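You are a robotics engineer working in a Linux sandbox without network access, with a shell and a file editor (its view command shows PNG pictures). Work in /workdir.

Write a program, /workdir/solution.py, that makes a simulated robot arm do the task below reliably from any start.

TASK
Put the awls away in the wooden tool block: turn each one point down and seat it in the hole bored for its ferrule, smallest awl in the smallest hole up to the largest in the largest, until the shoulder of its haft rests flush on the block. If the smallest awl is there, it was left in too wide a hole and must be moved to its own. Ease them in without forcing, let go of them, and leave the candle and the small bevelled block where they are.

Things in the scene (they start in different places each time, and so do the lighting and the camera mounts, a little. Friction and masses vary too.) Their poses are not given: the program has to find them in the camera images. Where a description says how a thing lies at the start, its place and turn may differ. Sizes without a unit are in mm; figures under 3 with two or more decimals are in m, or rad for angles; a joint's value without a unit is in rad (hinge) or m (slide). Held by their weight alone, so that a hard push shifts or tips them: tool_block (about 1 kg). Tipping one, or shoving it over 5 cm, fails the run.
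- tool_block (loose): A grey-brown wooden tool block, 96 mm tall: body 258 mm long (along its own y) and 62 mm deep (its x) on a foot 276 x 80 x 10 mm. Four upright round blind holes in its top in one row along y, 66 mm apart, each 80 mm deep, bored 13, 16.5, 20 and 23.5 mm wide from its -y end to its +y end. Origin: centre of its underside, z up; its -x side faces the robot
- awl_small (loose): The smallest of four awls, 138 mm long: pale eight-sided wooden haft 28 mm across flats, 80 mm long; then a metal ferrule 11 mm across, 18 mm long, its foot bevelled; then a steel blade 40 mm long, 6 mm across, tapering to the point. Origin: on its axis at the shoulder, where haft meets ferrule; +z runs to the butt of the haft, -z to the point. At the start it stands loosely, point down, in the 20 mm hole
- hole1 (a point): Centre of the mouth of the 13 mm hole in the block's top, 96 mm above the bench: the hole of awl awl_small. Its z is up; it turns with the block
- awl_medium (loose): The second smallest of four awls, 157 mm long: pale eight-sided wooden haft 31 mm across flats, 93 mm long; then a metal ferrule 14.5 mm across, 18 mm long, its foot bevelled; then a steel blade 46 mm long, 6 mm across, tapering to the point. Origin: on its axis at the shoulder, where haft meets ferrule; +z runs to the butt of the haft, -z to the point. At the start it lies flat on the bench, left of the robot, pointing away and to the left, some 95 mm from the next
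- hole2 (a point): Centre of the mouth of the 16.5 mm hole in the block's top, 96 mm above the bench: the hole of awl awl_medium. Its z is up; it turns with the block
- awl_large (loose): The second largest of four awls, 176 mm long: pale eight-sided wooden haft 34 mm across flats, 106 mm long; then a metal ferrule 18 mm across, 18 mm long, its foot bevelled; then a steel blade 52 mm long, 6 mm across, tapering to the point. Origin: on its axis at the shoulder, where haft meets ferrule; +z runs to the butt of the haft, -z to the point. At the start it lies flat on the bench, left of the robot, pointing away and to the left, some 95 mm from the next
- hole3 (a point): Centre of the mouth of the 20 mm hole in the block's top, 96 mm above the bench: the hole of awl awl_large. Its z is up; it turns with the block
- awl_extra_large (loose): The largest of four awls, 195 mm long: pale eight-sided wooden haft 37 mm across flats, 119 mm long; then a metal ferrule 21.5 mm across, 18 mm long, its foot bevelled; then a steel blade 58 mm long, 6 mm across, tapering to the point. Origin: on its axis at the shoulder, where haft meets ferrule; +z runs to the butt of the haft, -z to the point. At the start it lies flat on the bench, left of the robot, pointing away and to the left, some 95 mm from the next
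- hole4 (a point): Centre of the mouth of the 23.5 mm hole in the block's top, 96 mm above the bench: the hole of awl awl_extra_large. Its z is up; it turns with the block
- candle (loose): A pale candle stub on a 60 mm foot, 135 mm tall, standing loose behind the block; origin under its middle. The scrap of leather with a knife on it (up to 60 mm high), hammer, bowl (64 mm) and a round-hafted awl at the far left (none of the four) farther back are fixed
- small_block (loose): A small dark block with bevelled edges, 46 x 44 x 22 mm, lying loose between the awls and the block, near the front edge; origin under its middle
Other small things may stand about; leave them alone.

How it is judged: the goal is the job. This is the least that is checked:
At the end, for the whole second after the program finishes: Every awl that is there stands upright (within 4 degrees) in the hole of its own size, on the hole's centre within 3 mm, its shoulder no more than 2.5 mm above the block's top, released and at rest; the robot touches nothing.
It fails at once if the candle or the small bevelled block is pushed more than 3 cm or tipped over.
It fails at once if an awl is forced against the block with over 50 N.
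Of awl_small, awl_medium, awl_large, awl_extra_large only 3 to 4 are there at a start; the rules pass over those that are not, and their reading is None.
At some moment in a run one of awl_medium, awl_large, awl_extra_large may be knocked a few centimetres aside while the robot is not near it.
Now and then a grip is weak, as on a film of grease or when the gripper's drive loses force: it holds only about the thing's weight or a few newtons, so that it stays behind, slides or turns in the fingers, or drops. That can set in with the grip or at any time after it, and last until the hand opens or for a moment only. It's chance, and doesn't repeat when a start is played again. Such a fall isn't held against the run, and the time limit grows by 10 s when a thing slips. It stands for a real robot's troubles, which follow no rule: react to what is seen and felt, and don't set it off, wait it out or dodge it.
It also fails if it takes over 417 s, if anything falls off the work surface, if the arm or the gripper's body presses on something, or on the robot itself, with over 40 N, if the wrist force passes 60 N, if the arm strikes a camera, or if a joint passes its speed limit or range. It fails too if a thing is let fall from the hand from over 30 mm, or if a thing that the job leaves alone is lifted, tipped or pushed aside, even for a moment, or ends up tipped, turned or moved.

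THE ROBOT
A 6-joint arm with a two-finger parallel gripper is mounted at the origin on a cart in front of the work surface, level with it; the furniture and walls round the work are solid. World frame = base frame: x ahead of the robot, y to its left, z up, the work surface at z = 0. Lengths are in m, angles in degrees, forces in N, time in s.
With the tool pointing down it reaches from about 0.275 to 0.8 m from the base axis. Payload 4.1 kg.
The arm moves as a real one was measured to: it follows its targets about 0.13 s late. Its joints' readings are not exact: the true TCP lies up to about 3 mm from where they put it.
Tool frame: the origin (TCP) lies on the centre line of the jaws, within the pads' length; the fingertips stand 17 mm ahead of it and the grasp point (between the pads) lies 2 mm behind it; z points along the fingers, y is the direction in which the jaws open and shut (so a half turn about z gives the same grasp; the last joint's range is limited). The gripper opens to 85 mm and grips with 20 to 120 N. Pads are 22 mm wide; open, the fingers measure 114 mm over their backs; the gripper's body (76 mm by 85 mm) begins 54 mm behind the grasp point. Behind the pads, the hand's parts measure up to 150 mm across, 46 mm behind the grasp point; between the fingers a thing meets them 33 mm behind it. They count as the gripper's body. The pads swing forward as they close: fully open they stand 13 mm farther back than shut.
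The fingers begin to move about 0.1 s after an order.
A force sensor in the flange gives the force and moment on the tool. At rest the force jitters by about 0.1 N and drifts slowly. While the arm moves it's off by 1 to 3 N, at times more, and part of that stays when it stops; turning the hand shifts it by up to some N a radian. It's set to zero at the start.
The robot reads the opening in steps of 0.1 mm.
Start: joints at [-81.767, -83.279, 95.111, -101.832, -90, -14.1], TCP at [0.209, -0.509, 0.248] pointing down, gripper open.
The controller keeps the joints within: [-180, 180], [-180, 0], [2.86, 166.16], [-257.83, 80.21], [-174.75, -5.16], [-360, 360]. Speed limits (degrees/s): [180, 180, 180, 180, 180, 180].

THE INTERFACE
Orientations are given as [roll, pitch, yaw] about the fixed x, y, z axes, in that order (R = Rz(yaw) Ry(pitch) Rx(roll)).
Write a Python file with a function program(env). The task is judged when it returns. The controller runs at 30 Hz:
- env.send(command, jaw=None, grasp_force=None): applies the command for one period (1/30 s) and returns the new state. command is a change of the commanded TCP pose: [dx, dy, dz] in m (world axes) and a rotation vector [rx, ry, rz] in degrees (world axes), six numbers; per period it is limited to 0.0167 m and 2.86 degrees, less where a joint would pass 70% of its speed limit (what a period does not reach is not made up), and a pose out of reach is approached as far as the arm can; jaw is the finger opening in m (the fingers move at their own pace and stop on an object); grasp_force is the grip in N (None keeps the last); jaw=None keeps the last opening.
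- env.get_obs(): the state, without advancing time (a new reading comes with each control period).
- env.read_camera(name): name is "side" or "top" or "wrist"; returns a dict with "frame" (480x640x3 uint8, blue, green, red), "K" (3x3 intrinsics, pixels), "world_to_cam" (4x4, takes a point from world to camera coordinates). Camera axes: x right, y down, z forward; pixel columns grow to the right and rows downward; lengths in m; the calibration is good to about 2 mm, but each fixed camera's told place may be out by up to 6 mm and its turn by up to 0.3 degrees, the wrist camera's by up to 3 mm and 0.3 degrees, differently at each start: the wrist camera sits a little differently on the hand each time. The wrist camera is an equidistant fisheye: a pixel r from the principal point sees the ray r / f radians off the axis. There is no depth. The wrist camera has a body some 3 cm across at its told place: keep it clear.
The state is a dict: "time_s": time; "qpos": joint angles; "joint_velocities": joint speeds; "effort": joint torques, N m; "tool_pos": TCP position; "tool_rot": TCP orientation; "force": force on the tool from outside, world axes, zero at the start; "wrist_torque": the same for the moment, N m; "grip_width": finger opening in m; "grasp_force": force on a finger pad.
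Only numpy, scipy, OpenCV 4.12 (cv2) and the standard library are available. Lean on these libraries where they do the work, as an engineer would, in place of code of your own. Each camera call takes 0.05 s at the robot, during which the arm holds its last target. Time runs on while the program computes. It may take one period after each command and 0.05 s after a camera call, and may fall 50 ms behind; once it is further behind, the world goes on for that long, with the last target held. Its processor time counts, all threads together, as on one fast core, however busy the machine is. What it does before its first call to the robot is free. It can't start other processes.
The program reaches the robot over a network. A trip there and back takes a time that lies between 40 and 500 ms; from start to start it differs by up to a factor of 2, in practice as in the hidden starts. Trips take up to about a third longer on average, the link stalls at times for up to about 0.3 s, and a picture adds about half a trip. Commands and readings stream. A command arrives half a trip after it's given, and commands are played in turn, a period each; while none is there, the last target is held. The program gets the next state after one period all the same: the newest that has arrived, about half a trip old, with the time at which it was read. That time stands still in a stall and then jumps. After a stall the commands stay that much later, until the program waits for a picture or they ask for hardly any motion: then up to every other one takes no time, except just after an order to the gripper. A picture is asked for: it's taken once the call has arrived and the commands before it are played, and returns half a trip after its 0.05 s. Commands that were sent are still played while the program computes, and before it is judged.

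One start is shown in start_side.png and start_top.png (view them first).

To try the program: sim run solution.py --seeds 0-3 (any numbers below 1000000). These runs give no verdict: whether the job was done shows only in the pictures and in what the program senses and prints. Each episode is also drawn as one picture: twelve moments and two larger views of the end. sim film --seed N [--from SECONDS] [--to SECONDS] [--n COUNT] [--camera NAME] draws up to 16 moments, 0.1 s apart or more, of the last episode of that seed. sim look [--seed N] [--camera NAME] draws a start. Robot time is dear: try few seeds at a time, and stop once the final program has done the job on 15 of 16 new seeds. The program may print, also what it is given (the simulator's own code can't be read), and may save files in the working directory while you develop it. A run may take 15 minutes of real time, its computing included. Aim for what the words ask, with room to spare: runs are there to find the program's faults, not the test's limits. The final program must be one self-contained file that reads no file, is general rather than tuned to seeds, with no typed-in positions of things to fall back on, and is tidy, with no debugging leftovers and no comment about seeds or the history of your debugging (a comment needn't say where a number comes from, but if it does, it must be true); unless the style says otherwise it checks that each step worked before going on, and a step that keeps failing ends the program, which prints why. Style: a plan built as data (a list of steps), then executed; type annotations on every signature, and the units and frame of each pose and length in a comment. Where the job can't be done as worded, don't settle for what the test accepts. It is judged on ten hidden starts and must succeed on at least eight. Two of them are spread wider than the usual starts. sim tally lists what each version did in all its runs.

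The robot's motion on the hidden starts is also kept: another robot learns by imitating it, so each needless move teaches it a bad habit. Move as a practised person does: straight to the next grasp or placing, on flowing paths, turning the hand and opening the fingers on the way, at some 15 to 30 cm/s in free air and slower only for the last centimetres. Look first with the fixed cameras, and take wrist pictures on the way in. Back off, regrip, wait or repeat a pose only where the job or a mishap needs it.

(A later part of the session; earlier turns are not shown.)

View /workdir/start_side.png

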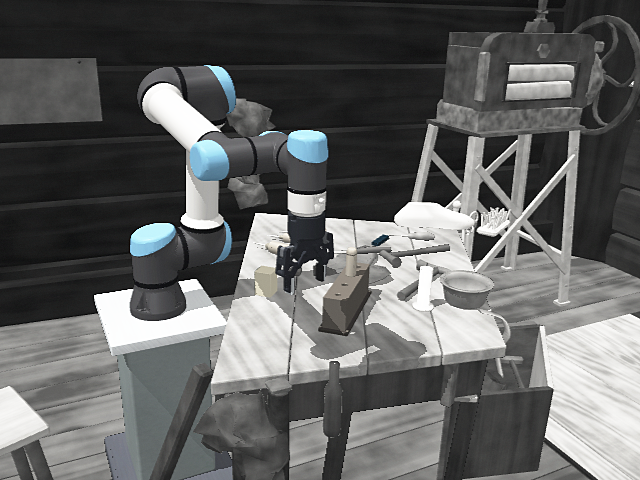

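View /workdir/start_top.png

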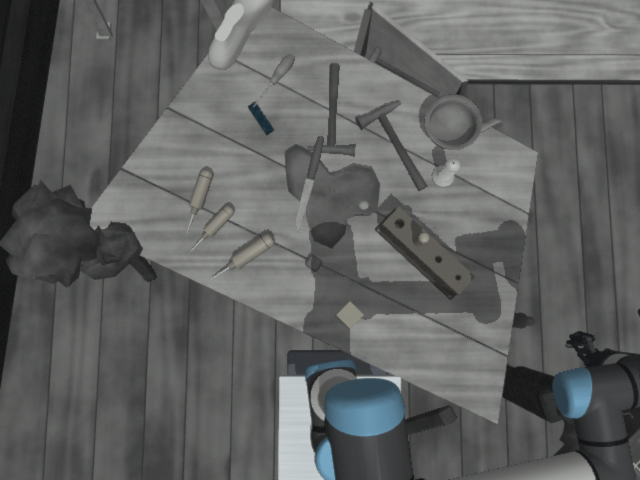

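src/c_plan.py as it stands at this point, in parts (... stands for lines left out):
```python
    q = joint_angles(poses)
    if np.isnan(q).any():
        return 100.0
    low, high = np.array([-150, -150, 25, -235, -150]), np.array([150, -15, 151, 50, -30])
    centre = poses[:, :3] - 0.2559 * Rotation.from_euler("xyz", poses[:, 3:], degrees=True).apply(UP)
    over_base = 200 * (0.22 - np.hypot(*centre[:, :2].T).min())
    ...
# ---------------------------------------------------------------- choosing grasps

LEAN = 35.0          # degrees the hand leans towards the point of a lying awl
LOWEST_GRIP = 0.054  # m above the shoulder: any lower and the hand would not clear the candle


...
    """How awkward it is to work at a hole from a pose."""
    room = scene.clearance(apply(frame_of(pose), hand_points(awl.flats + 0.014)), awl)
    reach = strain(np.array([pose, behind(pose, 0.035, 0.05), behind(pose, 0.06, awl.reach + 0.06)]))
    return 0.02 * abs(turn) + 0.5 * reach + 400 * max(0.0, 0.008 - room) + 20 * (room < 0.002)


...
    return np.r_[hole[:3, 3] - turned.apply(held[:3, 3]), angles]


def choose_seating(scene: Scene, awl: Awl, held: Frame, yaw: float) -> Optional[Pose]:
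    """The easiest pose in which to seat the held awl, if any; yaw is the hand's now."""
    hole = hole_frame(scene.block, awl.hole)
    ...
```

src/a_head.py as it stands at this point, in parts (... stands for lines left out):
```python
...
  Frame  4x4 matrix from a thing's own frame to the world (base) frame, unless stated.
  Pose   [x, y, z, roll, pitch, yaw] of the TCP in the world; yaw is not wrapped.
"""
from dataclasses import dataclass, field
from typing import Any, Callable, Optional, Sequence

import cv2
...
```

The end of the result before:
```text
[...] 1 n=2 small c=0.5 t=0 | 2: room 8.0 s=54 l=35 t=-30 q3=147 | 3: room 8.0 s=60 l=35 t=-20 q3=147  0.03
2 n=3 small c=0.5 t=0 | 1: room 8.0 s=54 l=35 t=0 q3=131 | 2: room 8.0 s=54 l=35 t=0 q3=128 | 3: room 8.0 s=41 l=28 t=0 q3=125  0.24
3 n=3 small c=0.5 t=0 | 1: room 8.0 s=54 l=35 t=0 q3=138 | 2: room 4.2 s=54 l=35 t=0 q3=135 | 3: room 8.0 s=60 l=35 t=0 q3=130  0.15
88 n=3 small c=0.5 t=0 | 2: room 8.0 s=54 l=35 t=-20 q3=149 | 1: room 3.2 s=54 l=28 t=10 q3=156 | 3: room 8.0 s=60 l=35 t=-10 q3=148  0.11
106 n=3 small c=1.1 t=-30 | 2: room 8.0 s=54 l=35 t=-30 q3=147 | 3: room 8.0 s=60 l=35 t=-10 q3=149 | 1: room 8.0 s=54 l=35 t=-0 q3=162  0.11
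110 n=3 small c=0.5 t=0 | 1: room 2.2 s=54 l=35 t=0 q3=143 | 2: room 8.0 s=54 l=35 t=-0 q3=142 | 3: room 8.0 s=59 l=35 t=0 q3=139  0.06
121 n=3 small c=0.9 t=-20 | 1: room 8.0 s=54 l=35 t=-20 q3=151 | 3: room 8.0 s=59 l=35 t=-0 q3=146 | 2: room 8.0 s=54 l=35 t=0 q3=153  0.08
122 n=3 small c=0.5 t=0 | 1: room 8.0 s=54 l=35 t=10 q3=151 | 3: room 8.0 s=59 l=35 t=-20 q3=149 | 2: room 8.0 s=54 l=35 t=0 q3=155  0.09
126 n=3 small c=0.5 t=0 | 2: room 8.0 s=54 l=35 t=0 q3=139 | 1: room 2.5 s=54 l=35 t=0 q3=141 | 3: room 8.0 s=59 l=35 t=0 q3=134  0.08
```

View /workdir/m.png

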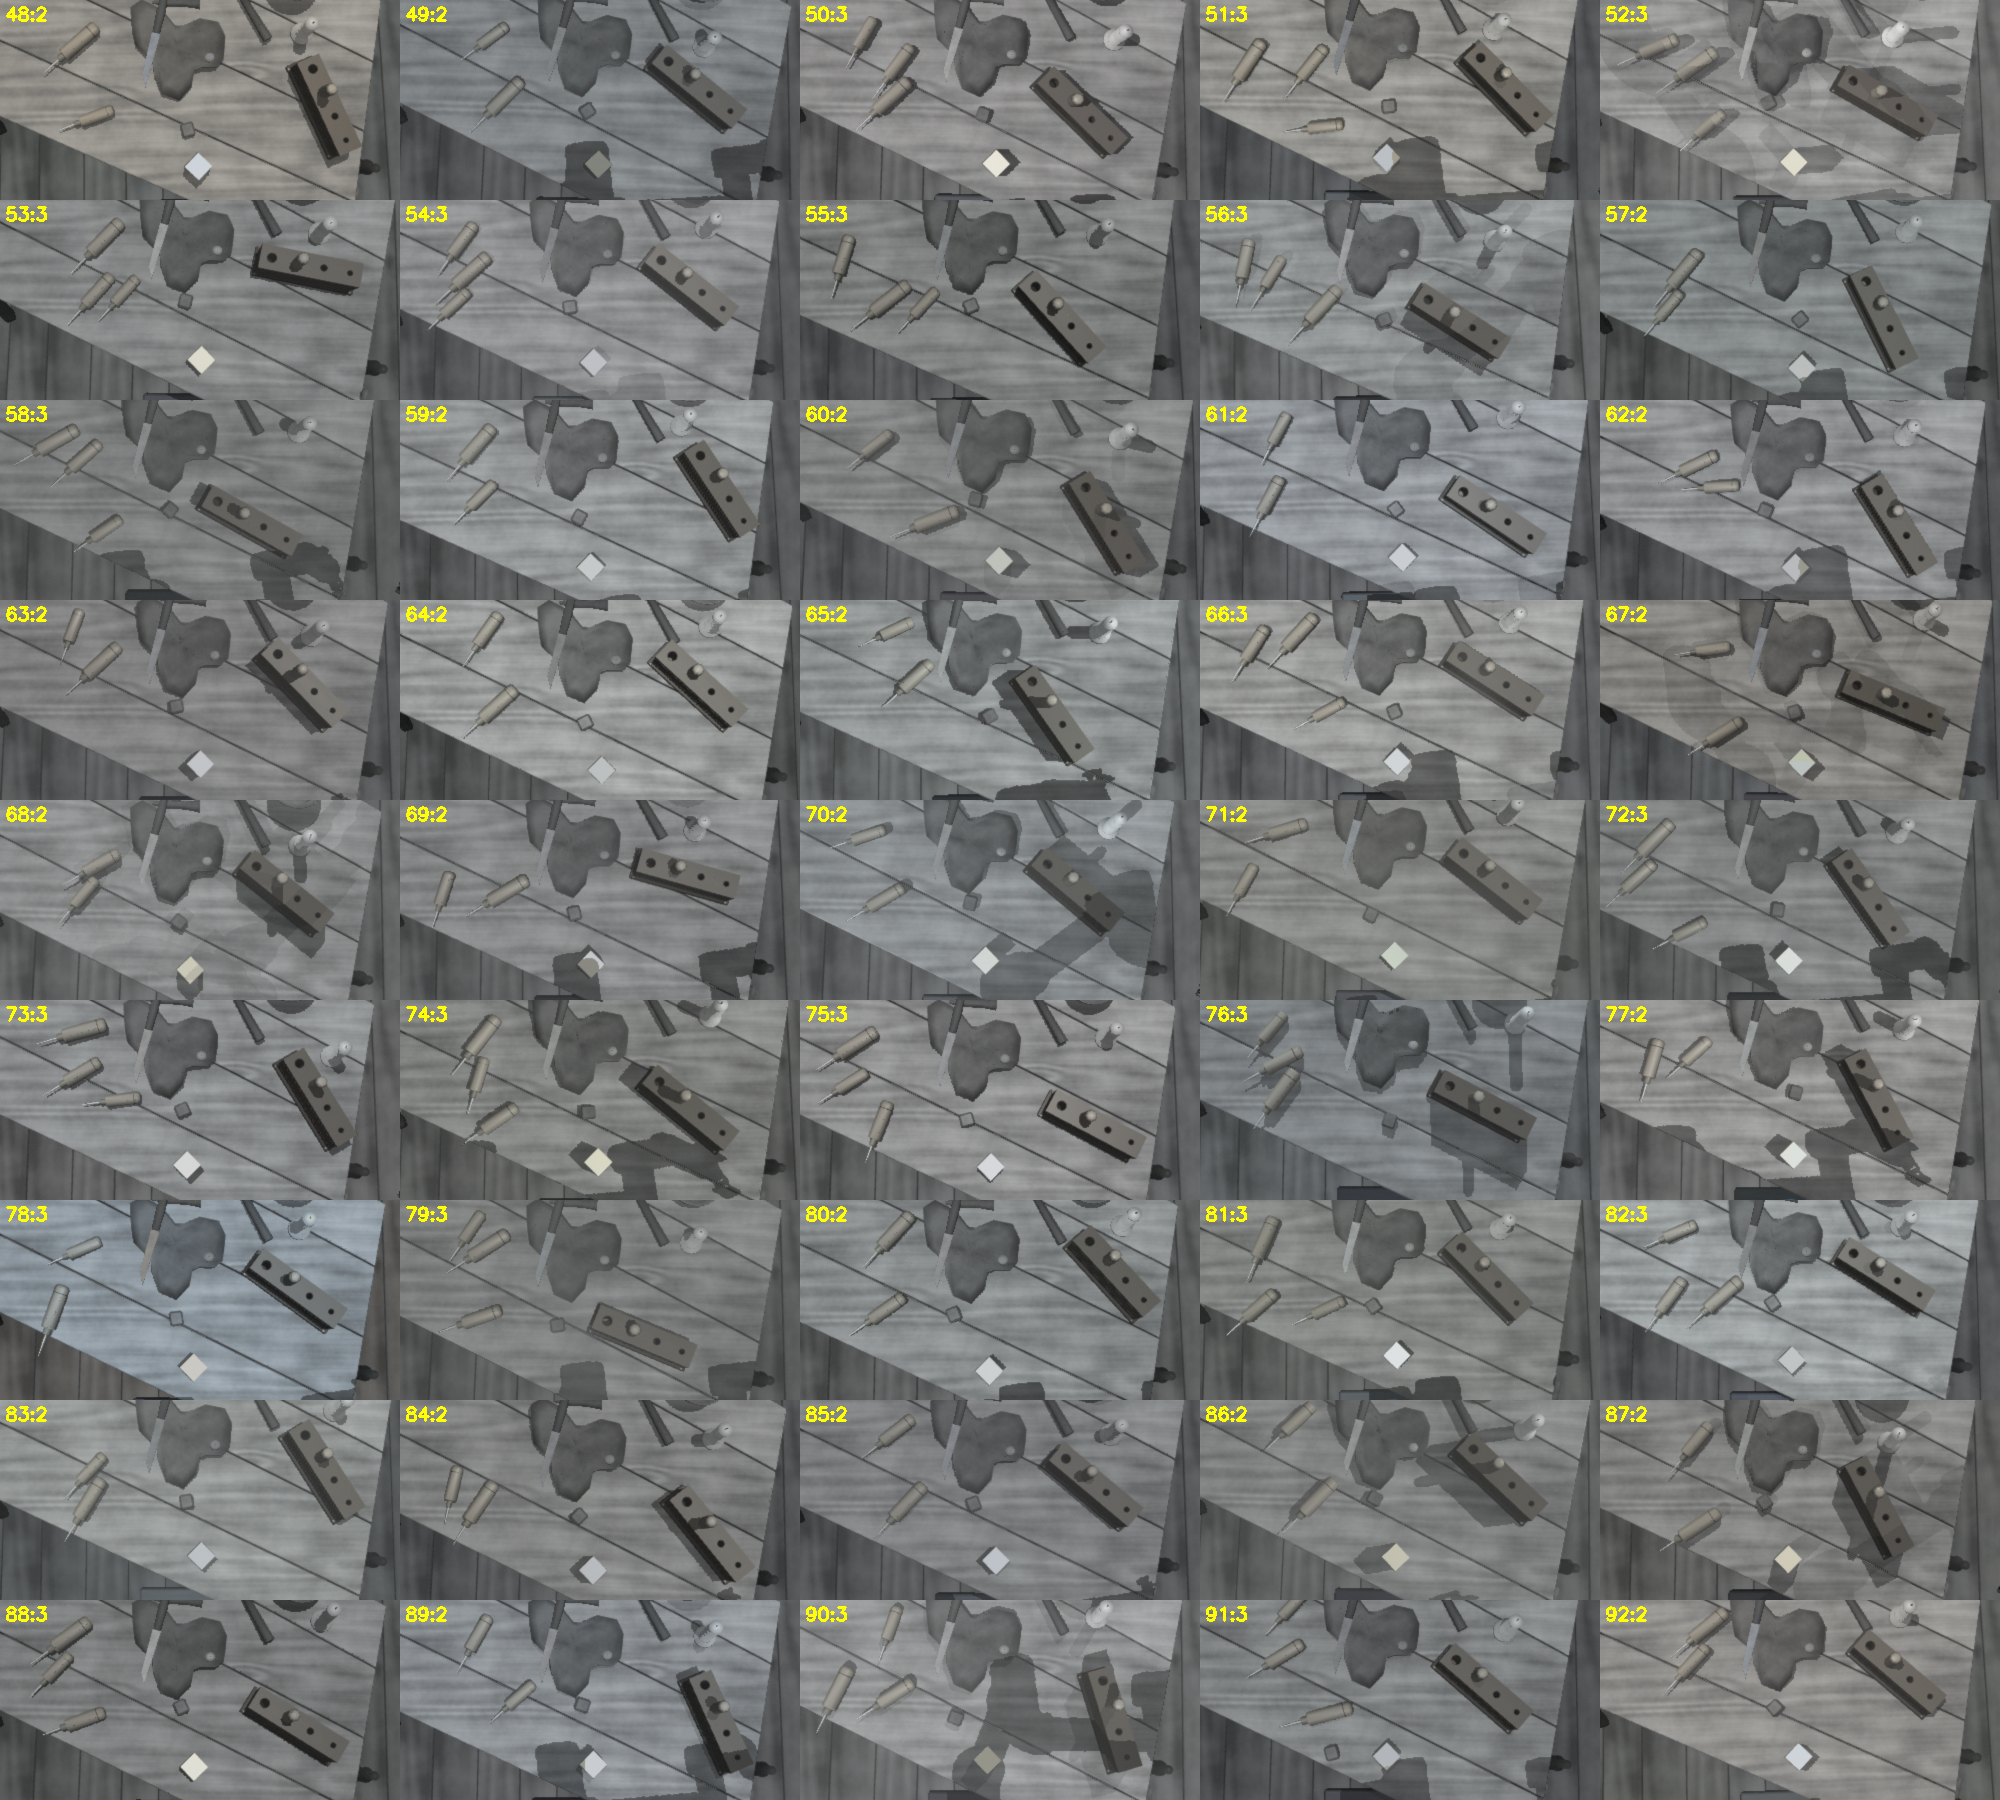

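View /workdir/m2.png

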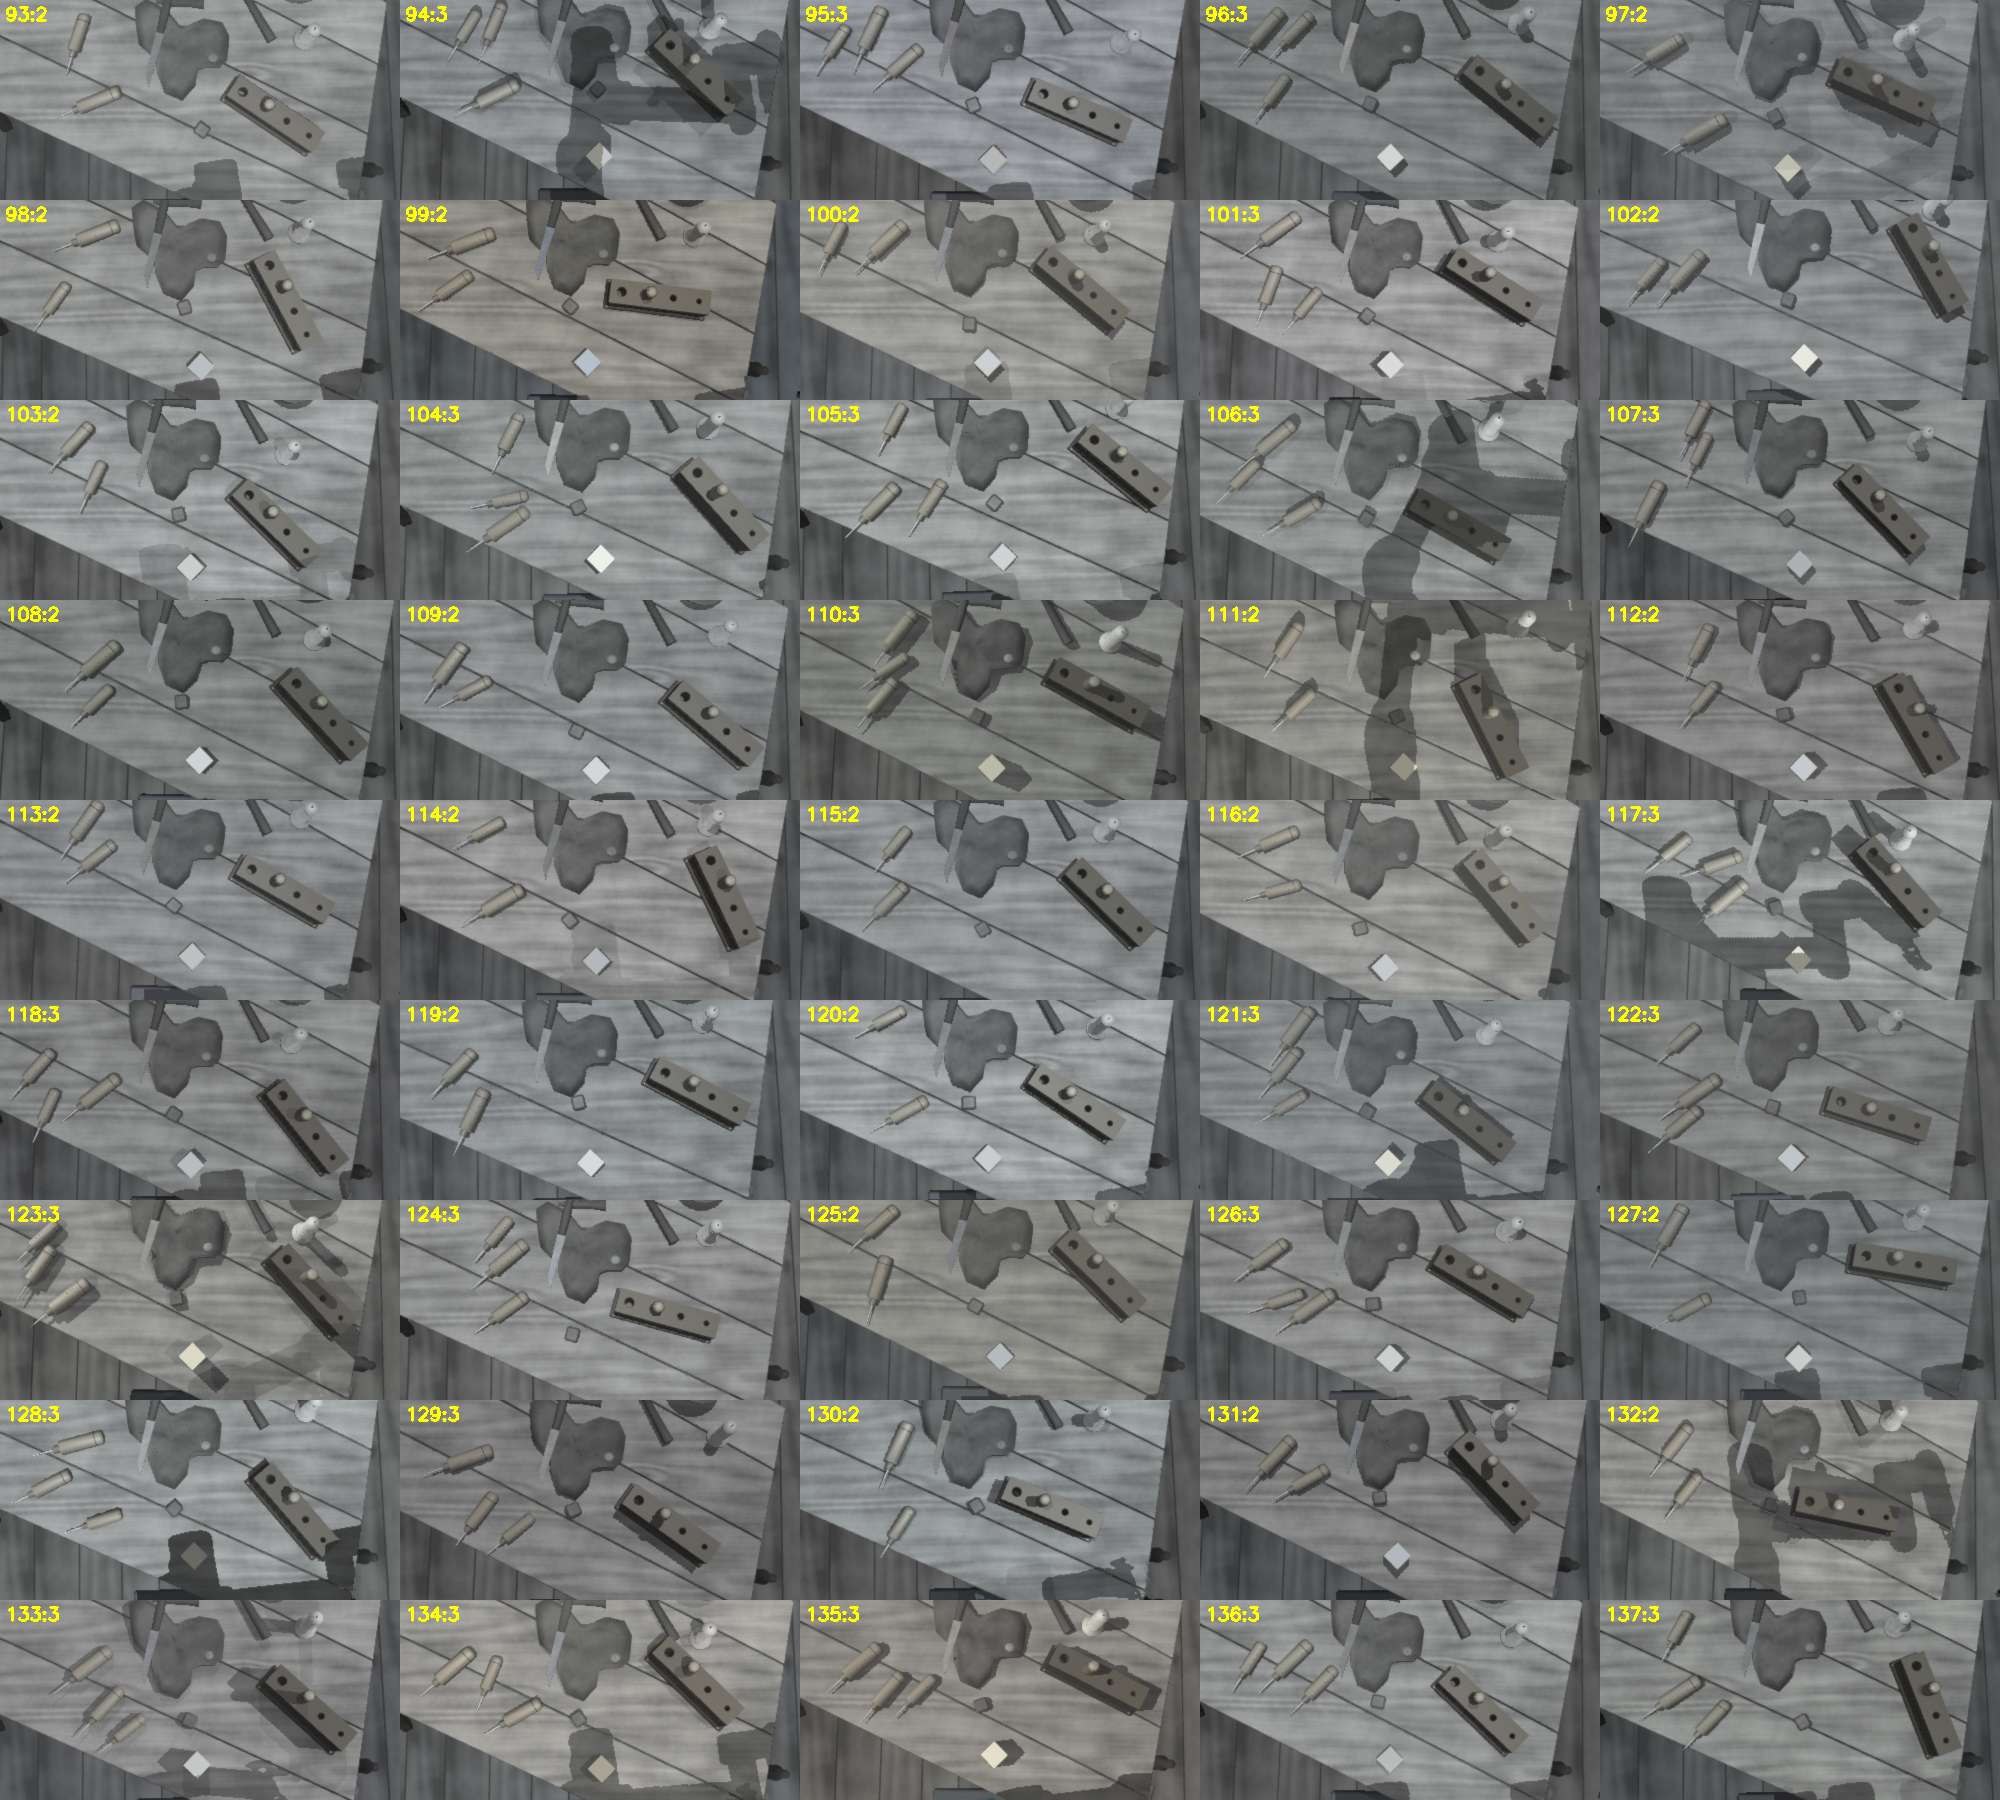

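```bash
cd /workdir; python3 - <<'E'
s=open('src/c_plan.py').read()
s=s.replace("[-150, -150, 25, -235, -150]","[-150, -150, 15, -235, -150]")
s=s.replace("+ 0.5 * reach + 400","+ 0.1 * reach ** 2 + 400")
s=s[:s.index("def choose_seating")]+'''def choose_seating(scene: Scene, awl: Awl, held: Frame) -> tuple:
    """Cost and pose of the easiest way to seat an awl, held at a frame in the tool frame."""
    hole = hole_frame(scene.block, awl.hole)
    pitch = np.degrees(np.arctan2(-held[0, 2], -held[2, 2]))
    best = (np.inf, None)
    if 10 < pitch < 68:
        for turn in sorted(range(-60, 61, 10), key=abs):
            if 0.02 * abs(turn) < best[0]:
                pose = seating_pose(upright_hand(hole, turn, pitch, 0), held, hole)
                best = min(best, (hole_cost(scene, awl, pose, turn), pose), key=lambda option: option[0])
    return best


def choose_order(scene: Scene, awls: Sequence[Awl]) -> list:
    """The order for some lying awls that leaves most room; smallest first if that will do."""
    best, least = list(awls), np.inf
    for order in permutations(sorted(awls, key=lambda awl: awl.hole)):
        after, cost = Scene(scene.block, dict(scene.awls), dict(scene.holes), scene.bumps), 0.0
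        for awl in order:
            if cost < least:
                grasp = grasp_lying(after, awl)
                held = np.linalg.inv(frame_of(grasp.pose)) @ after.awls[awl]
                cost += grasp.cost + min(choose_seating(after, awl, held)[0], AWKWARD)
                after.awls[awl], after.holes[awl] = hole_frame(scene.block, awl.hole), awl.hole
        if cost < least:
            best, least = list(order), cost
        if least < 2:
            break
    return best

'''
s=s.replace("LOWEST_GRIP = 0.054","AWKWARD = 10.0       # the cost above which an awl is put down and gripped afresh\nLOWEST_GRIP = 0.054")
open('src/c_plan.py','w').write(s)
s=open('src/a_head.py').read().replace("from typing","from itertools import permutations\nfrom typing").replace("from dataclasses","from collections import Counter, deque\nfrom dataclasses");open('src/a_head.py','w').write(s)
E
cat > src/d_arm.py <<'E'

# ---------------------------------------------------------------- moving

PERIOD = 1 / 30      # s
SPEED = 0.28         # m/s in free air
TURN_SPEED = 78.0    # degrees/s, of the hand
JOINT_SPEED = 100.0  # degrees/s
RAMP = 0.35          # s from rest to full speed
GRIP = 30.0          # N


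def curve(waypoints: Sequence[Pose]) -> Array:
    """Poses (n, 6) from the first waypoint to the last, rounding off those between."""
    controls = np.array([waypoints[0], *waypoints, waypoints[-1]])
    spline = BSpline(np.arange(len(controls) + 3), controls, 2)
    return spline(np.linspace(2, len(controls), 30 * len(waypoints)))


def timed(path: Array, leaving: float, arriving: float) -> Array:
    """One pose per period along a path, slowed near its two ends to the speeds (m/s) given."""
    length = np.linalg.norm(np.diff(path[:, :3], axis=0), axis=1)
    turns = Rotation.from_euler("xyz", path[:, 3:], degrees=True)
    angle = np.degrees((turns[1:] * turns[:-1].inv()).magnitude())
    swing = np.abs(np.diff(joint_angles(path), axis=0))
    gone = np.cumsum(length) - length / 2
    speed = np.minimum(SPEED, np.minimum(leaving + 5 * gone, arriving + 4 * (length.sum() - gone)))
    lasts = np.max([length / speed, angle / TURN_SPEED, swing.max(axis=1) / JOINT_SPEED,
                    (swing[:, 0] + angle) / (1.2 * JOINT_SPEED)], axis=0)
    clock = np.r_[0, np.cumsum(lasts + 1e-9)]
    ramp = max(2, round(min(RAMP, clock[-1]) / PERIOD))
    rate = np.convolve(np.ones(int(np.ceil(clock[-1] / PERIOD))), np.hanning(ramp + 2)[1:-1])
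    ticks = np.cumsum(rate) / rate.sum() * clock[-1]
    return np.array([np.interp(ticks, clock, column) for column in path.T]).T


class Arm:
    """Streams poses to the robot, and watches the force and the grip as it goes."""

    def __init__(self, env: Any) -> None:
        self.env, self.state = env, env.get_obs()
        self.pose = np.r_[self.state["tool_pos"], self.state["tool_rot"]]   # as last commanded
        self.pose[3] %= 360
        # The last joint's angle is about wrist_zero + first joint - yaw, in degrees.
        self.wrist_zero = self.state["qpos"][5] - self.state["qpos"][0] + self.pose[5]
        self.jaw = float(self.state["grip_width"])   # m, as last commanded
        self.holding: Optional[float] = None         # m, width of what is in the fingers
        self.forces = deque([self.state["force"]], maxlen=9)
        self.trail = deque([self.pose], maxlen=90)

    def send(self, pose: Pose) -> None:
        turn = Rotation.from_euler("xyz", [pose[3:], self.pose[3:]], degrees=True)
        change = np.r_[pose[:3] - self.pose[:3], (turn[0] * turn[1].inv()).as_rotvec(degrees=True)]
        self.state = self.env.send(change, jaw=self.jaw, grasp_force=GRIP)
        self.pose = pose
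        self.forces.append(self.state["force"])
        self.trail.append(pose)

    def wait_for(self, condition: Callable[[], bool], seconds: float) -> bool:
        for _ in range(round(seconds / PERIOD)):
            if condition():
                return True
            self.send(self.pose)
        return condition()

    def dropped(self) -> bool:
        return self.holding is not None and self.state["grip_width"] < self.holding - 0.008

    def unwound(self, goal: Pose) -> Pose:
        """The goal with the yaw nearest the present one that the last joint can reach."""
        yaws = self.pose[5] + wrapped(goal[5] - self.pose[5]) + np.array([0, -360, 360])
        wrist = self.wrist_zero + heading(goal[:3]) - 15 - yaws
        return np.r_[goal[:5], min(yaws[np.abs(wrist) < 310], key=lambda yaw: abs(yaw - self.pose[5]))]

    def follow(self, waypoints: Sequence[Pose], leaving: float = SPEED, arriving: float = SPEED,
               opening: Optional[float] = None) -> None:
        """One flowing move; the fingers go to an opening (m) half way along."""
        path = curve([self.pose, *waypoints])
        if strain(path) > 25:
            raise Mishap("the way there is out of reach")
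        poses = timed(path, leaving, arriving)
        for i, pose in enumerate(poses):
            if opening is not None and i >= len(poses) // 2:
                self.jaw = opening
            self.send(pose)
            if np.linalg.norm(self.forces[-1] - self.forces[0]) > 14:
                self.back_off()
                raise Mishap("met something on the way")
            if self.dropped():
                for ahead in np.cumsum(np.linspace(1, 0, 8)[1:-1]):
                    self.send(np.array([np.interp(i + ahead, np.arange(len(poses)), c) for c in poses.T]))
                raise Mishap("the awl slipped out of the fingers")

    def back_off(self) -> None:
        """Go back along the way come, to 8 mm short of where the arm has got to."""
        trail = np.array(self.trail)[::-1]
        gaps = np.linalg.norm(trail[:, :3] - self.state["tool_pos"], axis=1)
        reached = int(gaps.argmin())
        beyond = np.flatnonzero(gaps[reached:] > 0.008)
        for pose in trail[1:reached + beyond[0] + 1 if len(beyond) else None]:
            self.send(pose)

    def ease(self, goal: Array, speed: float, lead: float, limit: float) -> bool:
        """Creep straight to a world point (m); True if a push back of limit (N) stops it first.

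        The target never runs more than lead (m) ahead of the reported place, which bounds
        the force however late the readings come.
        """
        start, rest = self.pose, np.median(self.forces, axis=0)
        length = np.linalg.norm(goal - start[:3])
        way, sent = (goal - start[:3]) / length, 0.0
        for _ in range(round((4 + length / lead) / PERIOD)):
            reached = (self.state["tool_pos"] - start[:3]) @ way
            push = self.state["force"] - rest
            if -push @ way > limit or np.linalg.norm(push) > 3 * limit:
                self.send(shifted(start, way * min(reached, sent)))
                return True
            if reached > length - 0.0004 or self.dropped():
                return False
            sent = max(sent, min(sent + speed * PERIOD, reached + lead, length))
            self.send(shifted(start, way * sent))
        return True

    def close(self) -> float:
        """Shut the fingers; the width (m) at which they stop."""
        before, self.jaw = self.state["grip_width"], 0.0
        readings: dict = {}

        def stopped() -> bool:
            readings[self.state["time_s"]] = self.state["grip_width"]
            last = list(readings.values())[-4:]
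            return len(last) == 4 and np.ptp(last) < 0.0004 and last[-1] < before - 0.002

        self.wait_for(stopped, 2.5)
        return float(self.state["grip_width"])

E
cat > src/e_job.py <<'E'

# ---------------------------------------------------------------- the job

class Job:
    """The steps of the job, and what they have learnt so far."""

    def __init__(self, env: Any) -> None:
        self.env, self.arm = env, Arm(env)
        self.home = self.arm.pose
        # The wrist camera in the tool frame: as told, and then as measured from the pads.
        self.told_mount = np.linalg.inv(env.read_camera("wrist")["world_to_cam"] @ frame_of(self.home))
        self.mount: Optional[Frame] = None
        self.top_error = np.zeros(3)   # m, world: where the wrist camera sees things, less the top one
        top = self.top_view()
        self.scene = Scene(find_block(top))
        self.scene.awls = find_lying(top, AWLS[1:])
        self.free_places = dict(self.scene.awls)
        self.expect_standing(AWLS[0], WRONG_HOLE)
        self.seen = set(self.free_places)   # awls known to be there
        self.seated: set = set()
        self.disturbed: set = set()         # awls that fell or were knocked: feel the way to them
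        self.grasp: Optional[Grasp] = None
        self.held: Optional[Awl] = None
        self.in_hand = np.eye(4)            # the held awl in the tool frame
        self.seat_pose = self.home

    # -- looking

    def top_view(self) -> View:
        picture = self.env.read_camera("top")
        return View(picture, False, frame(self.top_error) @ np.linalg.inv(picture["world_to_cam"]))

    def wrist_view(self) -> tuple:
        """A wrist picture, and the tool's frame when it was taken."""
        picture = self.env.read_camera("wrist")
        self.arm.state = self.env.get_obs()
        tool = np.linalg.inv(self.told_mount @ picture["world_to_cam"])
        if self.mount is None:
            pads = fit(View(picture, True, self.told_mount), pads_model(self.arm.state["grip_width"]),
                       np.eye(4), (0.002, 0.002, 0.002, 0.01, 0.01, 0.01), (10, 6, 3, 2))
            trusted = pads.support > 0.6 and np.abs(pads.frame[:3, 3]).max() < 0.0045
            self.mount = np.linalg.inv(pads.frame) @ self.told_mount if trusted else self.told_mount
        return View(picture, True, tool @ self.mount), tool

    def expect_standing(self, awl: Awl, hole: int) -> None:
        self.scene.awls[awl], self.scene.holes[awl] = hole_frame(self.scene.block, hole), hole

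    def forget(self, awl: Awl) -> None:
        self.scene.awls.pop(awl, None)
        self.scene.holes.pop(awl, None)
        self.seated.discard(awl)

    def measure_block(self, view: View, first: bool = False) -> None:
        model, guess = block_model(self.scene.empty_holes()), self.scene.block
        guess = frame(guess[:3, 3], (0, 0, heading(guess[:3, 0])))
        found = Fit(guess, 0.0)
        if not first:
            found = fit(view, model, guess, (0.002, 0.002, 0.001, 0.3, 0.3, 0.5), (6, 3, 2), 295)
        if found.support < 0.7:
            found = max(found, fit(view, model, guess, (0.01, 0.01, 0.002, 0.3, 0.3, 1.5),
                                   (26, 13, 6, 3, 2), 295), key=lambda f: f.support)
        if found.support < 0.5:
            raise Mishap("the block is not where it was")
        if first:
            self.top_error = (found.frame[:3, 3] - guess[:3, 3]) * (1, 1, 0)
            for awl in self.lying():
                self.scene.awls[awl] = frame(self.top_error) @ self.scene.awls[awl]
        for awl in self.scene.holes:
            self.scene.awls[awl] = found.frame @ np.linalg.inv(self.scene.block) @ self.scene.awls[awl]
        self.scene.block = found.frame

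    def measure_standing(self, view: View, awl: Awl, hole: int) -> Optional[Frame]:
        """Where an awl stands in a hole, sunk in or caught on the rim, if it does."""
        model, mouth = awl_model(awl, seated=True), hole_frame(self.scene.block, hole)
        for rise, spread in ((0, (0.003, 0.003, 0.0007, 1, 1, 20)), (0.017, (0.004, 0.004, 0.005, 8, 8, 20))):
            best = max((fit(view, model, mouth @ frame((0, 0, rise), (0, 0, spin)), spread, (14, 6, 3, 2))
                        for spin in (-15, 0, 15)), key=lambda f: f.support)
            if best.support > 0.65:
                return best.frame
        return None

    def measure_lying(self, view: View, awl: Awl) -> None:
        """Measure an awl and those near it; search for any that is not where it was."""
        def refined(other: Awl, guess: Frame) -> Fit:
            flat = lying_frame((*guess[:2, 3], other.flats / 2), heading(-guess[:3, 2]))
            found = fit(view, awl_model(other), flat, (0.002, 0.005, 0.005, 3, 0.3, 0.3), (14, 7, 3, 2))
            if found.support < 0.75 and other in self.disturbed:   # it may lie on top of something
                loose = fit(view, awl_model(other), flat, (0.012, 0.01, 0.012, 5, 8, 12), (24, 14, 8, 4, 2))
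                found = max(found, loose, key=lambda f: f.support)
            return found

        here = self.scene.awls[awl][:3, 3]
        fits = {other: refined(other, self.scene.awls[other]) for other in self.lying()
                if np.linalg.norm(self.scene.awls[other][:3, 3] - here) < 0.12}
        if min(f.support for f in fits.values()) < 0.75:
            loose = [other for other in AWLS if other not in self.scene.holes]
            for other, guess in find_lying(view, loose, here[:2] - 0.2, (80, 80)).items():
                found = refined(other, guess)
                if found.support > max(0.6, fits[other].support + 0.05 if other in fits else 0):
                    fits[other] = found
        good = {other: f for other, f in fits.items() if f.support > 0.6}
        for other, found in sorted(good.items(), key=lambda item: item[1].support):
            for rival in self.lying():   # two awls cannot share a place: one was sized wrongly
                if rival != other and np.linalg.norm((self.scene.awls[rival] - found.frame)[:3, 3]) < 0.018 \
                        and (rival not in good or good[rival].support < found.support):
                    self.forget(rival)
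                    self.seen.discard(rival)
            self.scene.awls[other] = found.frame
            self.seen.add(other)
        if awl not in good or awl not in self.scene.awls:
            self.forget(awl)
            raise Mishap("it does not lie where it was seen")

    def measure_held(self, view: View, tool: Frame, seated: bool = False) -> bool:
        """Measure the awl in the fingers, where it may have slid or turned."""
        model = awl_model(self.held, seated)
        best = fit(view, model, tool @ self.in_hand, (0.002, 0.002, 0.002, 1.5, 1.5, 3), (10, 5, 3, 2), 290)
        if best.support < 0.75:
            guesses = [tool @ frame((0, 0, 0), (0, -turn, 0)) @ self.in_hand @ frame((0, 0, slide))
                       for turn in (0, -15, 15, 30, 50, 70) for slide in (0, -0.015, 0.015, -0.03, -0.045)]
            rough = [fit(view, model, guess, (0.008, 0.002, 0.01, 2, 10, 5), (24, 10, 4), 290)
                     for guess in guesses]
            for start in sorted(rough, key=lambda f: -f.support)[:3]:
                best = max(best, fit(view, model, start.frame, (0.005, 0.002, 0.005, 2, 5, 10), (10, 5, 3, 2), 290),
                           key=lambda f: f.support)
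        if best.support > 0.6:
            self.in_hand = np.linalg.inv(tool) @ best.frame
        return best.support > 0.6

    def lying(self) -> list:
        return [awl for awl in self.scene.awls if awl not in self.scene.holes]

    def survey(self) -> None:
        """Bring the lying awls up to date from the top camera."""
        loose = [awl for awl in AWLS if awl not in self.scene.holes and awl != self.held
                 and (awl in self.seen or awl.hole > 0)]
        for awl, place in find_lying(self.top_view(), loose).items():
            known = self.scene.awls.get(awl)
            taken = any(np.linalg.norm((self.scene.awls[other] - place)[:2, 3]) < 0.018
                        for other in self.lying() if other != awl)
            if not taken and (known is None or np.abs((known - place) @ [0, 0, 0.05, 1]).max() > 0.012):
                self.scene.awls[awl] = place
                self.disturbed.add(awl)

    # -- getting about

    def travel(self, goal: Pose, leave: Sequence[Pose], arrive: Sequence[Array],
               opening: Optional[float] = None) -> None:
        """Go to a goal by way of leave, and of the world offsets (m) from it in arrive.

        The middle of the way is raised as far as is needed to pass the block and its awls.
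        """
        goal = self.arm.unwound(goal)
        ending = [*(shifted(goal, offset) for offset in arrive), goal]
        start = leave[-1] if leave else self.arm.pose
        body = hand_points(max(self.arm.jaw, opening or 0.0, self.arm.holding or 0.0))
        if self.held:
            body = np.vstack([body, apply(self.in_hand, awl_points(self.held))])
        best, least = [], np.inf
        for rise in (0.0, 0.05, 0.10, 0.15):
            vias = []
            if np.linalg.norm((ending[0] - start)[:2]) > 0.16:
                for share in (0.3, 0.7):
                    via = start + share * (ending[0] - start)
                    via[:2] *= max(1.0, 0.44 / np.hypot(*via[:2]))
                    via[2] += max(0.0, 0.125 - apply(frame_of(via), body)[:, 2].min()) + rise
                    vias.append(via)
            elif rise:
                vias = [shifted(start, UP * rise), shifted(ending[0], UP * rise)]
            path = curve([self.arm.pose, *leave, *vias, *ending])[::4]
            free = [pose for pose in path if np.linalg.norm((pose - self.arm.pose)[:3]) > 0.075]
            room = self.scene.clearance(np.vstack([apply(frame_of(p), body) for p in (*free, goal)]))
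            cost = 10 * rise + 0.1 * strain(path) ** 2 + 600 * max(0.0, 0.016 - room)
            if cost < least:
                best, least = vias, cost
            if least < 10 * rise + 0.5:
                break
        self.arm.follow([*leave, *best, *ending], leaving=0.08 if leave else SPEED, opening=opening)

    def way_out(self) -> list:
        """The first waypoints out from among things, wherever the hand is."""
        pose = self.arm.pose
        if self.held:
            tip = apply(frame_of(pose) @ self.in_hand, -UP * self.held.reach)
            if self.scene.clearance(tip[None]) < 0.01 and tip[2] > 0.015:   # the blade is in a hole
                rise = BLOCK_TOP - tip[2]
                return [shifted(pose, UP * (max(rise, 0) + above)) for above in (0.002, 0.032)]
            return [shifted(pose, UP * height) for height in (0.05, 0.11)] if pose[2] < 0.1 else []
        if pose[2] < 0.07:
            return [backed(pose, 0.09)]
        if self.scene.clearance(apply(frame_of(pose), hand_points(self.arm.jaw))) < 0.018 and pose[4] > 0:
            return [behind(pose, 0.03, 0.04), behind(pose, 0.055, 0.085)]
        return []

    def viewpoint(self, hole: int) -> Pose:
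        """A pose from which the empty hand sees a hole and whatever stands in it."""
        mouth = hole_frame(self.scene.block, hole)
        return min((behind(upright_hand(mouth, turn, 45, 0), 0.06, 0.135) for turn in (0, -20, 20, -40, 40)),
                   key=strain)

    # -- the steps

    def approach(self, awl: Awl) -> None:
        """Bring the open hand before an awl, measure it from there and choose the grasp."""
        if awl in self.scene.holes:
            first, hole = self.mount is None, self.scene.holes[awl]
            grasp = grasp_standing(self.scene, awl, on_flats=False)
            self.travel(backed(grasp.pose, 0.075), self.way_out(), [], grasp.opening)
            view, _ = self.wrist_view()
            self.measure_block(view, first)
            place = self.measure_standing(view, awl, hole)
            if place is None:
                self.forget(awl)
                raise Mishap("it does not stand in that hole")
            self.scene.awls[awl] = place
            self.seen.add(awl)
            self.grasp = grasp_standing(self.scene, awl, on_flats=True)
            return
        self.grasp = grasp_lying(self.scene, awl)
        for _ in range(3):
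            look = backed(self.grasp.pose, 0.09)
            far = np.linalg.norm((look - self.arm.pose)[:3]) > 0.15
            self.travel(look, self.way_out(), [backed(look, 0.06)[:3] - look[:3]] * far, self.grasp.opening)
            self.measure_lying(self.wrist_view()[0], awl)
            self.grasp = grasp_lying(self.scene, awl)
            change = backed(self.grasp.pose, 0.09) - look
            if np.linalg.norm(change[:3]) < 0.04 and np.abs(wrapped(change[3:])).max() < 25:
                return
        raise Mishap("it does not keep still")

    def grip(self, awl: Awl) -> None:
        """Slide the fingers round the awl and close them."""
        arm, grasp = self.arm, self.grasp
        goal = arm.unwound(grasp.pose)
        arm.jaw = grasp.opening
        if awl in self.scene.holes or (grasp.room > 0.0035 and awl not in self.disturbed):
            arm.follow([backed(goal, 0.055), backed(goal, 0.035), goal], arriving=0.04)
        else:
            arm.follow([backed(goal, 0.065), backed(goal, 0.042)])
            if arm.ease(goal[:3], 0.025, 0.005, 7.0) and np.linalg.norm((arm.pose - goal)[:3]) > 0.005:
                tips = [(0, side * (grasp.opening / 2 + 0.005), fingertip(grasp.opening)) for side in (-1, 1)]
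                self.scene.bumps += list(apply(frame_of(arm.pose), tips))
                raise Mishap("a finger met something")
        width = arm.close()
        if not grasp.width - 0.004 < width < 1.09 * grasp.width + 0.001:
            raise Mishap(f"the fingers closed to {1000 * width:.1f} mm")
        arm.holding, self.held = width, awl
        self.in_hand = np.linalg.inv(frame_of(arm.pose)) @ self.scene.awls[awl]
        self.in_hand[1, 3] = 0.0   # the pads centre it
        self.forget(awl)

    def carry(self, awl: Awl) -> None:
        """Turn the awl point down on the way to its hole, and measure both from just short of it."""
        for _ in range(3):
            cost, seat = choose_seating(self.scene, awl, self.in_hand)
            if cost > AWKWARD or not self.grasp.direct:
                self.lay_down(awl)
                raise Mishap("it had to be put down for a better grip")
            look = behind(seat, 0.03, awl.reach + 0.03)
            far = np.linalg.norm((look - self.arm.pose)[:2]) > 0.2
            self.travel(look, self.way_out(), [behind(look, 0.04, 0.04)[:3] - look[:3]] * far)
            view, tool = self.wrist_view()
            if self.arm.dropped():
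                raise Mishap("the awl slipped out of the fingers")
            if not self.measure_held(view, tool):
                self.lay_down(awl)
                raise Mishap("it could not be made out in the fingers")
            self.measure_block(view)
            self.seat_pose = seating_pose(self.arm.pose, self.in_hand, hole_frame(self.scene.block, awl.hole))
            if np.abs(self.seat_pose[3:] - self.arm.pose[3:]).max() < 8 \
                    and self.arm.pose[2] - self.seat_pose[2] > awl.reach + 0.008:
                return
        raise Mishap("it keeps moving in the fingers")

    def seat(self, awl: Awl) -> None:
        """Lower the blade into the hole, then ease the ferrule in until the shoulder lands."""
        arm, seat = self.arm, self.seat_pose
        arm.follow([shifted(seat, UP * height) for height in
                    (awl.reach + 0.022, awl.reach + 0.002, FERRULE_LENGTH + 0.003)], arriving=0.02)
        landed = arm.ease(seat[:3] - 0.003 * UP, 0.015, 0.004, 5.0)
        if arm.dropped():
            raise Mishap("the awl slipped out of the fingers")
        if landed and abs(arm.pose[2] - seat[2]) < 0.0025:
            return
        view, tool = self.wrist_view()
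        if self.measure_held(view, tool, seated=True):
            self.measure_block(view)
            shoulder = (np.linalg.inv(hole_frame(self.scene.block, awl.hole)) @ tool @ self.in_hand)[:3, 3]
            if np.hypot(*shoulder[:2]) < 0.004 and shoulder[2] < 0.010:
                if shoulder[2] > 0.002 and not landed:
                    arm.ease(arm.pose[:3] - shoulder[2] * UP, 0.015, 0.004, 5.0)
                return
        raise Mishap("the ferrule did not go in")

    def release(self, awl: Awl) -> None:
        """Open the fingers and see that the awl stands home; look for the next meanwhile."""
        self.let_go()
        self.expect_standing(awl, awl.hole)
        if self.lying():
            self.survey()
        if not self.arm.wait_for(lambda: self.arm.state["grip_width"] > awl.flats + 0.006, 2.5):
            raise Failure("the fingers do not open")
        view, _ = self.wrist_view()
        self.measure_block(view)
        self.confirm(view, awl, awl.hole)
        if awl not in self.seated:
            raise Mishap("it does not stand home")

    def withdraw(self, awl: Optional[Awl]) -> None:
        """Take the hand away, and see that no awl is left lying."""
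        if self.way_out():
            self.arm.follow(self.way_out(), leaving=0.08)
        self.survey()
        if self.lying():
            raise Mishap("an awl is still lying on the bench")

    # -- helpers of the steps, and recovery

    def let_go(self) -> None:
        self.arm.jaw, self.arm.holding, self.held = self.held.flats + 0.014, None, None
        self.arm.send(self.arm.pose)

    def confirm(self, view: View, awl: Awl, hole: int) -> None:
        """Note whether an awl stands in a hole, and whether it is home there."""
        place = self.measure_standing(view, awl, hole)
        self.forget(awl)
        if place is not None:
            self.scene.awls[awl], self.scene.holes[awl] = place, hole
            offset = np.linalg.inv(hole_frame(self.scene.block, hole)) @ place
            if hole == awl.hole and offset[2, 3] < 0.003 and offset[2, 2] > np.cos(np.radians(4)):
                self.seated.add(awl)

    def lay_down(self, awl: Awl) -> None:
        """Lay the held awl where there is most room among the places awls lay in at the start."""
        places = [lying_frame((*p[:2, 3] + self.top_error[:2], awl.flats / 2), heading(-p[:3, 2]))
                  for p in self.free_places.values()]
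        place = max(places, key=lambda p: min(self.scene.clearance(apply(p, awl_points(awl))), 0.05))
        pitch = np.degrees(np.arctan2(-self.in_hand[0, 2], -self.in_hand[2, 2])) - 90
        pose = np.r_[0, 0, 0, 180, np.clip(pitch, -40, 35), heading(-place[:3, 2])]
        turned = apply(frame_of(pose) @ self.in_hand, awl_points(awl))
        pose[:3] = place[:3, 3] - apply(frame_of(pose), self.in_hand[:3, 3])
        pose[2] = 0.024
        self.travel(np.r_[pose[:2], max(0.012 - turned[:, 2].min(), 0.04), pose[3:]], self.way_out(), [0.08 * UP])
        self.arm.ease(np.r_[pose[:2], 0.016], 0.025, 0.005, 9.0)
        self.let_go()
        self.arm.wait_for(lambda: self.arm.state["grip_width"] > awl.flats + 0.006, 2.5)
        self.scene.awls[awl] = place
        self.disturbed.add(awl)

    def recover(self, awl: Optional[Awl]) -> None:
        """After a mishap: empty an emptied hand, and find every awl whose place is not known."""
        arm = self.arm
        if self.held and not arm.dropped():
            return
        if arm.jaw == 0.0:
            arm.jaw, arm.holding, self.held = 0.05, None, None
            arm.wait_for(lambda: arm.state["grip_width"] > 0.04, 2.5)
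        for lost in sorted(self.seen - set(self.scene.awls), key=lambda a: a.hole):
            if lost not in self.scene.awls:
                self.search(lost)

    def search(self, awl: Awl) -> None:
        """Look for an awl from the top, then in the holes, then with the arm out of the way."""
        self.disturbed.add(awl)
        at_block = self.scene.clearance(self.arm.pose[None, :3]) < 0.15 and self.arm.pose[4] > 0
        if self.way_out():
            self.arm.follow(self.way_out(), leaving=0.08)
        if not at_block:
            here = self.arm.pose[:2]
            loose = [other for other in AWLS if other not in self.scene.holes]
            place = find_lying(self.wrist_view()[0], loose, here - 0.2, (80, 80)).get(awl)
            if place is not None:
                self.scene.awls[awl] = place
                return
        self.survey()
        if awl not in self.scene.awls:
            holes = sorted((h for h in self.scene.empty_holes() if h >= awl.hole), key=lambda h: h - awl.hole)
            self.travel(self.viewpoint(min(awl.hole + 1, 2)), [], [])
            view, _ = self.wrist_view()
            self.measure_block(view)
            for hole in holes:
                if awl not in self.scene.awls:
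                    self.confirm(view, awl, hole)
        if awl not in self.scene.awls:
            self.survey()
        if awl not in self.scene.awls:
            self.travel(self.home, [], [])
            self.survey()
        if awl not in self.scene.awls:
            print(f"The {awl.name} cannot be found; going on without it.")
            self.seen.discard(awl)


# ---------------------------------------------------------------- the plan

@dataclass(frozen=True)
class Step:
    action: Callable[[Job, Optional[Awl]], None]
    awl: Optional[Awl] = None


FETCH = (Job.approach, Job.grip)
PUT_AWAY = (Job.carry, Job.seat, Job.release)
TRIES = 5   # of one step for one awl


def make_plan(job: Job) -> list:
    """The steps still to do: the awl in the hand, any in a wrong hole, then those on the bench."""
    standing = [awl for awl in job.scene.holes if awl not in job.seated]
    plan = [Step(action, job.held) for action in PUT_AWAY if job.held]
    for awl in standing + choose_order(job.scene, job.lying()):
        plan += [Step(action, awl) for action in FETCH + PUT_AWAY]
    return plan + [Step(Job.withdraw)]


def execute(job: Job) -> None:
    """Run the plan; after a mishap, take stock and plan again."""
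    plan, mishaps = make_plan(job), Counter()
    while plan:
        step = plan.pop(0)
        try:
            step.action(job, step.awl)
        except Mishap as mishap:
            label = step.action.__name__ + (f" ({step.awl.name})" if step.awl else "")
            print(f"{job.arm.state['time_s']:.1f} s, {label}: {mishap}")
            mishaps[step] += 1
            if mishaps[step] >= TRIES:
                raise Failure(f"{label} keeps failing: {mishap}") from mishap
            plan = [Step(Job.recover, step.awl)]
        else:
            if step.action is Job.recover:
                plan = make_plan(job)


def program(env: Any) -> None:
    try:
        job = Job(env)
        execute(job)
    except Failure as failure:
        print(f"Stopped: {failure}")
    else:
        print("Seated:", ", ".join(awl.name for awl in AWLS if awl in job.seated))
E
cat > harness.txt <<'E'

import pickle as _pk, time as _tm, traceback as _tb
_program=program; _fit=fit; _LOG=[]; _PICS=[]; _FITS=[]; _EV=[]; _J=[]
def fit(view,model,guess,spread,reaches,lowest_row=476):
    f=_fit(view,model,guess,spread,reaches,lowest_row)
    if view.fisheye: _FITS.append((len(_PICS)-1,model.__qualname__.split('.')[0],f.support,guess,f.frame,view.camera,[(e.points,e.kind) for e in model(apply(np.linalg.inv(f.frame),view.camera[:3,3]))] if f.support>.45 else []))
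    return f
class _Env:
    def __init__(s,e): s.e=e
    def get_obs(s): return s.e.get_obs()
    def send(s,c,jaw=None,grasp_force=None):
        o=s.e.send(c,jaw=jaw,grasp_force=grasp_force);_LOG.append((c,jaw,o));return o
    def read_camera(s,n):
        p=s.e.read_camera(n);_PICS.append((n,p,s.e.get_obs(),len(_LOG)));return p
def _wrap(f):
    def g(job,awl):
        _EV.append((f.__name__,awl and awl.hole,len(_LOG),job.arm.state['time_s']));_J[:]=[job]
        f(job,awl)
        if f.__name__=='seat': print('  seat',awl.hole,'dz %.1f'%((job.arm.pose[2]-job.seat_pose[2])*1e3),'rpy',job.seat_pose[3:].round(1),'t',job.arm.state['time_s'])
        if f.__name__=='release': print('     offset',(np.linalg.inv(hole_frame(job.scene.block,awl.hole))@job.scene.awls[awl])[:3,3].round(4)*1e3,'block',job.scene.block[:3,3].round(4)*1e3)
    g.__name__=f.__name__;return g
FETCH=tuple(map(_wrap,FETCH));PUT_AWAY=tuple(map(_wrap,PUT_AWAY))
def program(env):
    try: _program(_Env(env))
    except Exception: print(_tb.format_exc())
    name=f'd/run_{_tm.time_ns()//10**6%10**9}.pkl'
    _pk.dump((_LOG,_PICS,_FITS,_EV),open(name,'wb'));print(name,'mount',_J and _J[0].mount is not None and ((_J[0].mount-_J[0].told_mount)[:3,3]*1e3).round(1))
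E
cat > build.sh <<'E'
cd /workdir; cat src/*.py > solution.py; cat solution.py harness.txt > devrun.py
E
sh build.sh; sim run devrun.py --seeds 0
```

```text
seed 0: ran (6.82 s, 0.23 s of it while the program computed)
  peaks (forces smoothed over 0.04 s; joint_speed as a share of its limit): {'wrist_N': 1.48, 'joint_speed': 0.65}
  printed:
    Traceback (most recent call last):
      File "/workdir/devrun.py", line 1272, in program
        try: _program(_Env(env))
             ~~~~~~~~^^^^^^^^^^^
      File "/workdir/devrun.py", line 1244, in program
        execute(job)
        ~~~~~~~^^^^^
      File "/workdir/devrun.py", line 1228, in execute
        step.action(job, step.awl)
        ~~~~~~~~~~~^^^^^^^^^^^^^^^
      File "/workdir/devrun.py", line 1266, in g
        f(job,awl)
        ~^^^^^^^^^
      File "/workdir/devrun.py", line 1067, in carry
        self.travel(look, self.way_out(), [behind(look, 0.04, 0.04)[:3] - look[:3]] * far)
                                          ~~~~~~~~~~~~~~~~~~~~~~~~~~~~~~~~~~~~~~~~~~^~~~~
    TypeError: can't multiply sequence by non-int of type 'numpy.bool'
    
    d/run_224708603.pkl mount [ 1.3 -1.3  0.7]
seed 0 drawn, picture: /workdir/pics/film_11_0.png
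1 run
```

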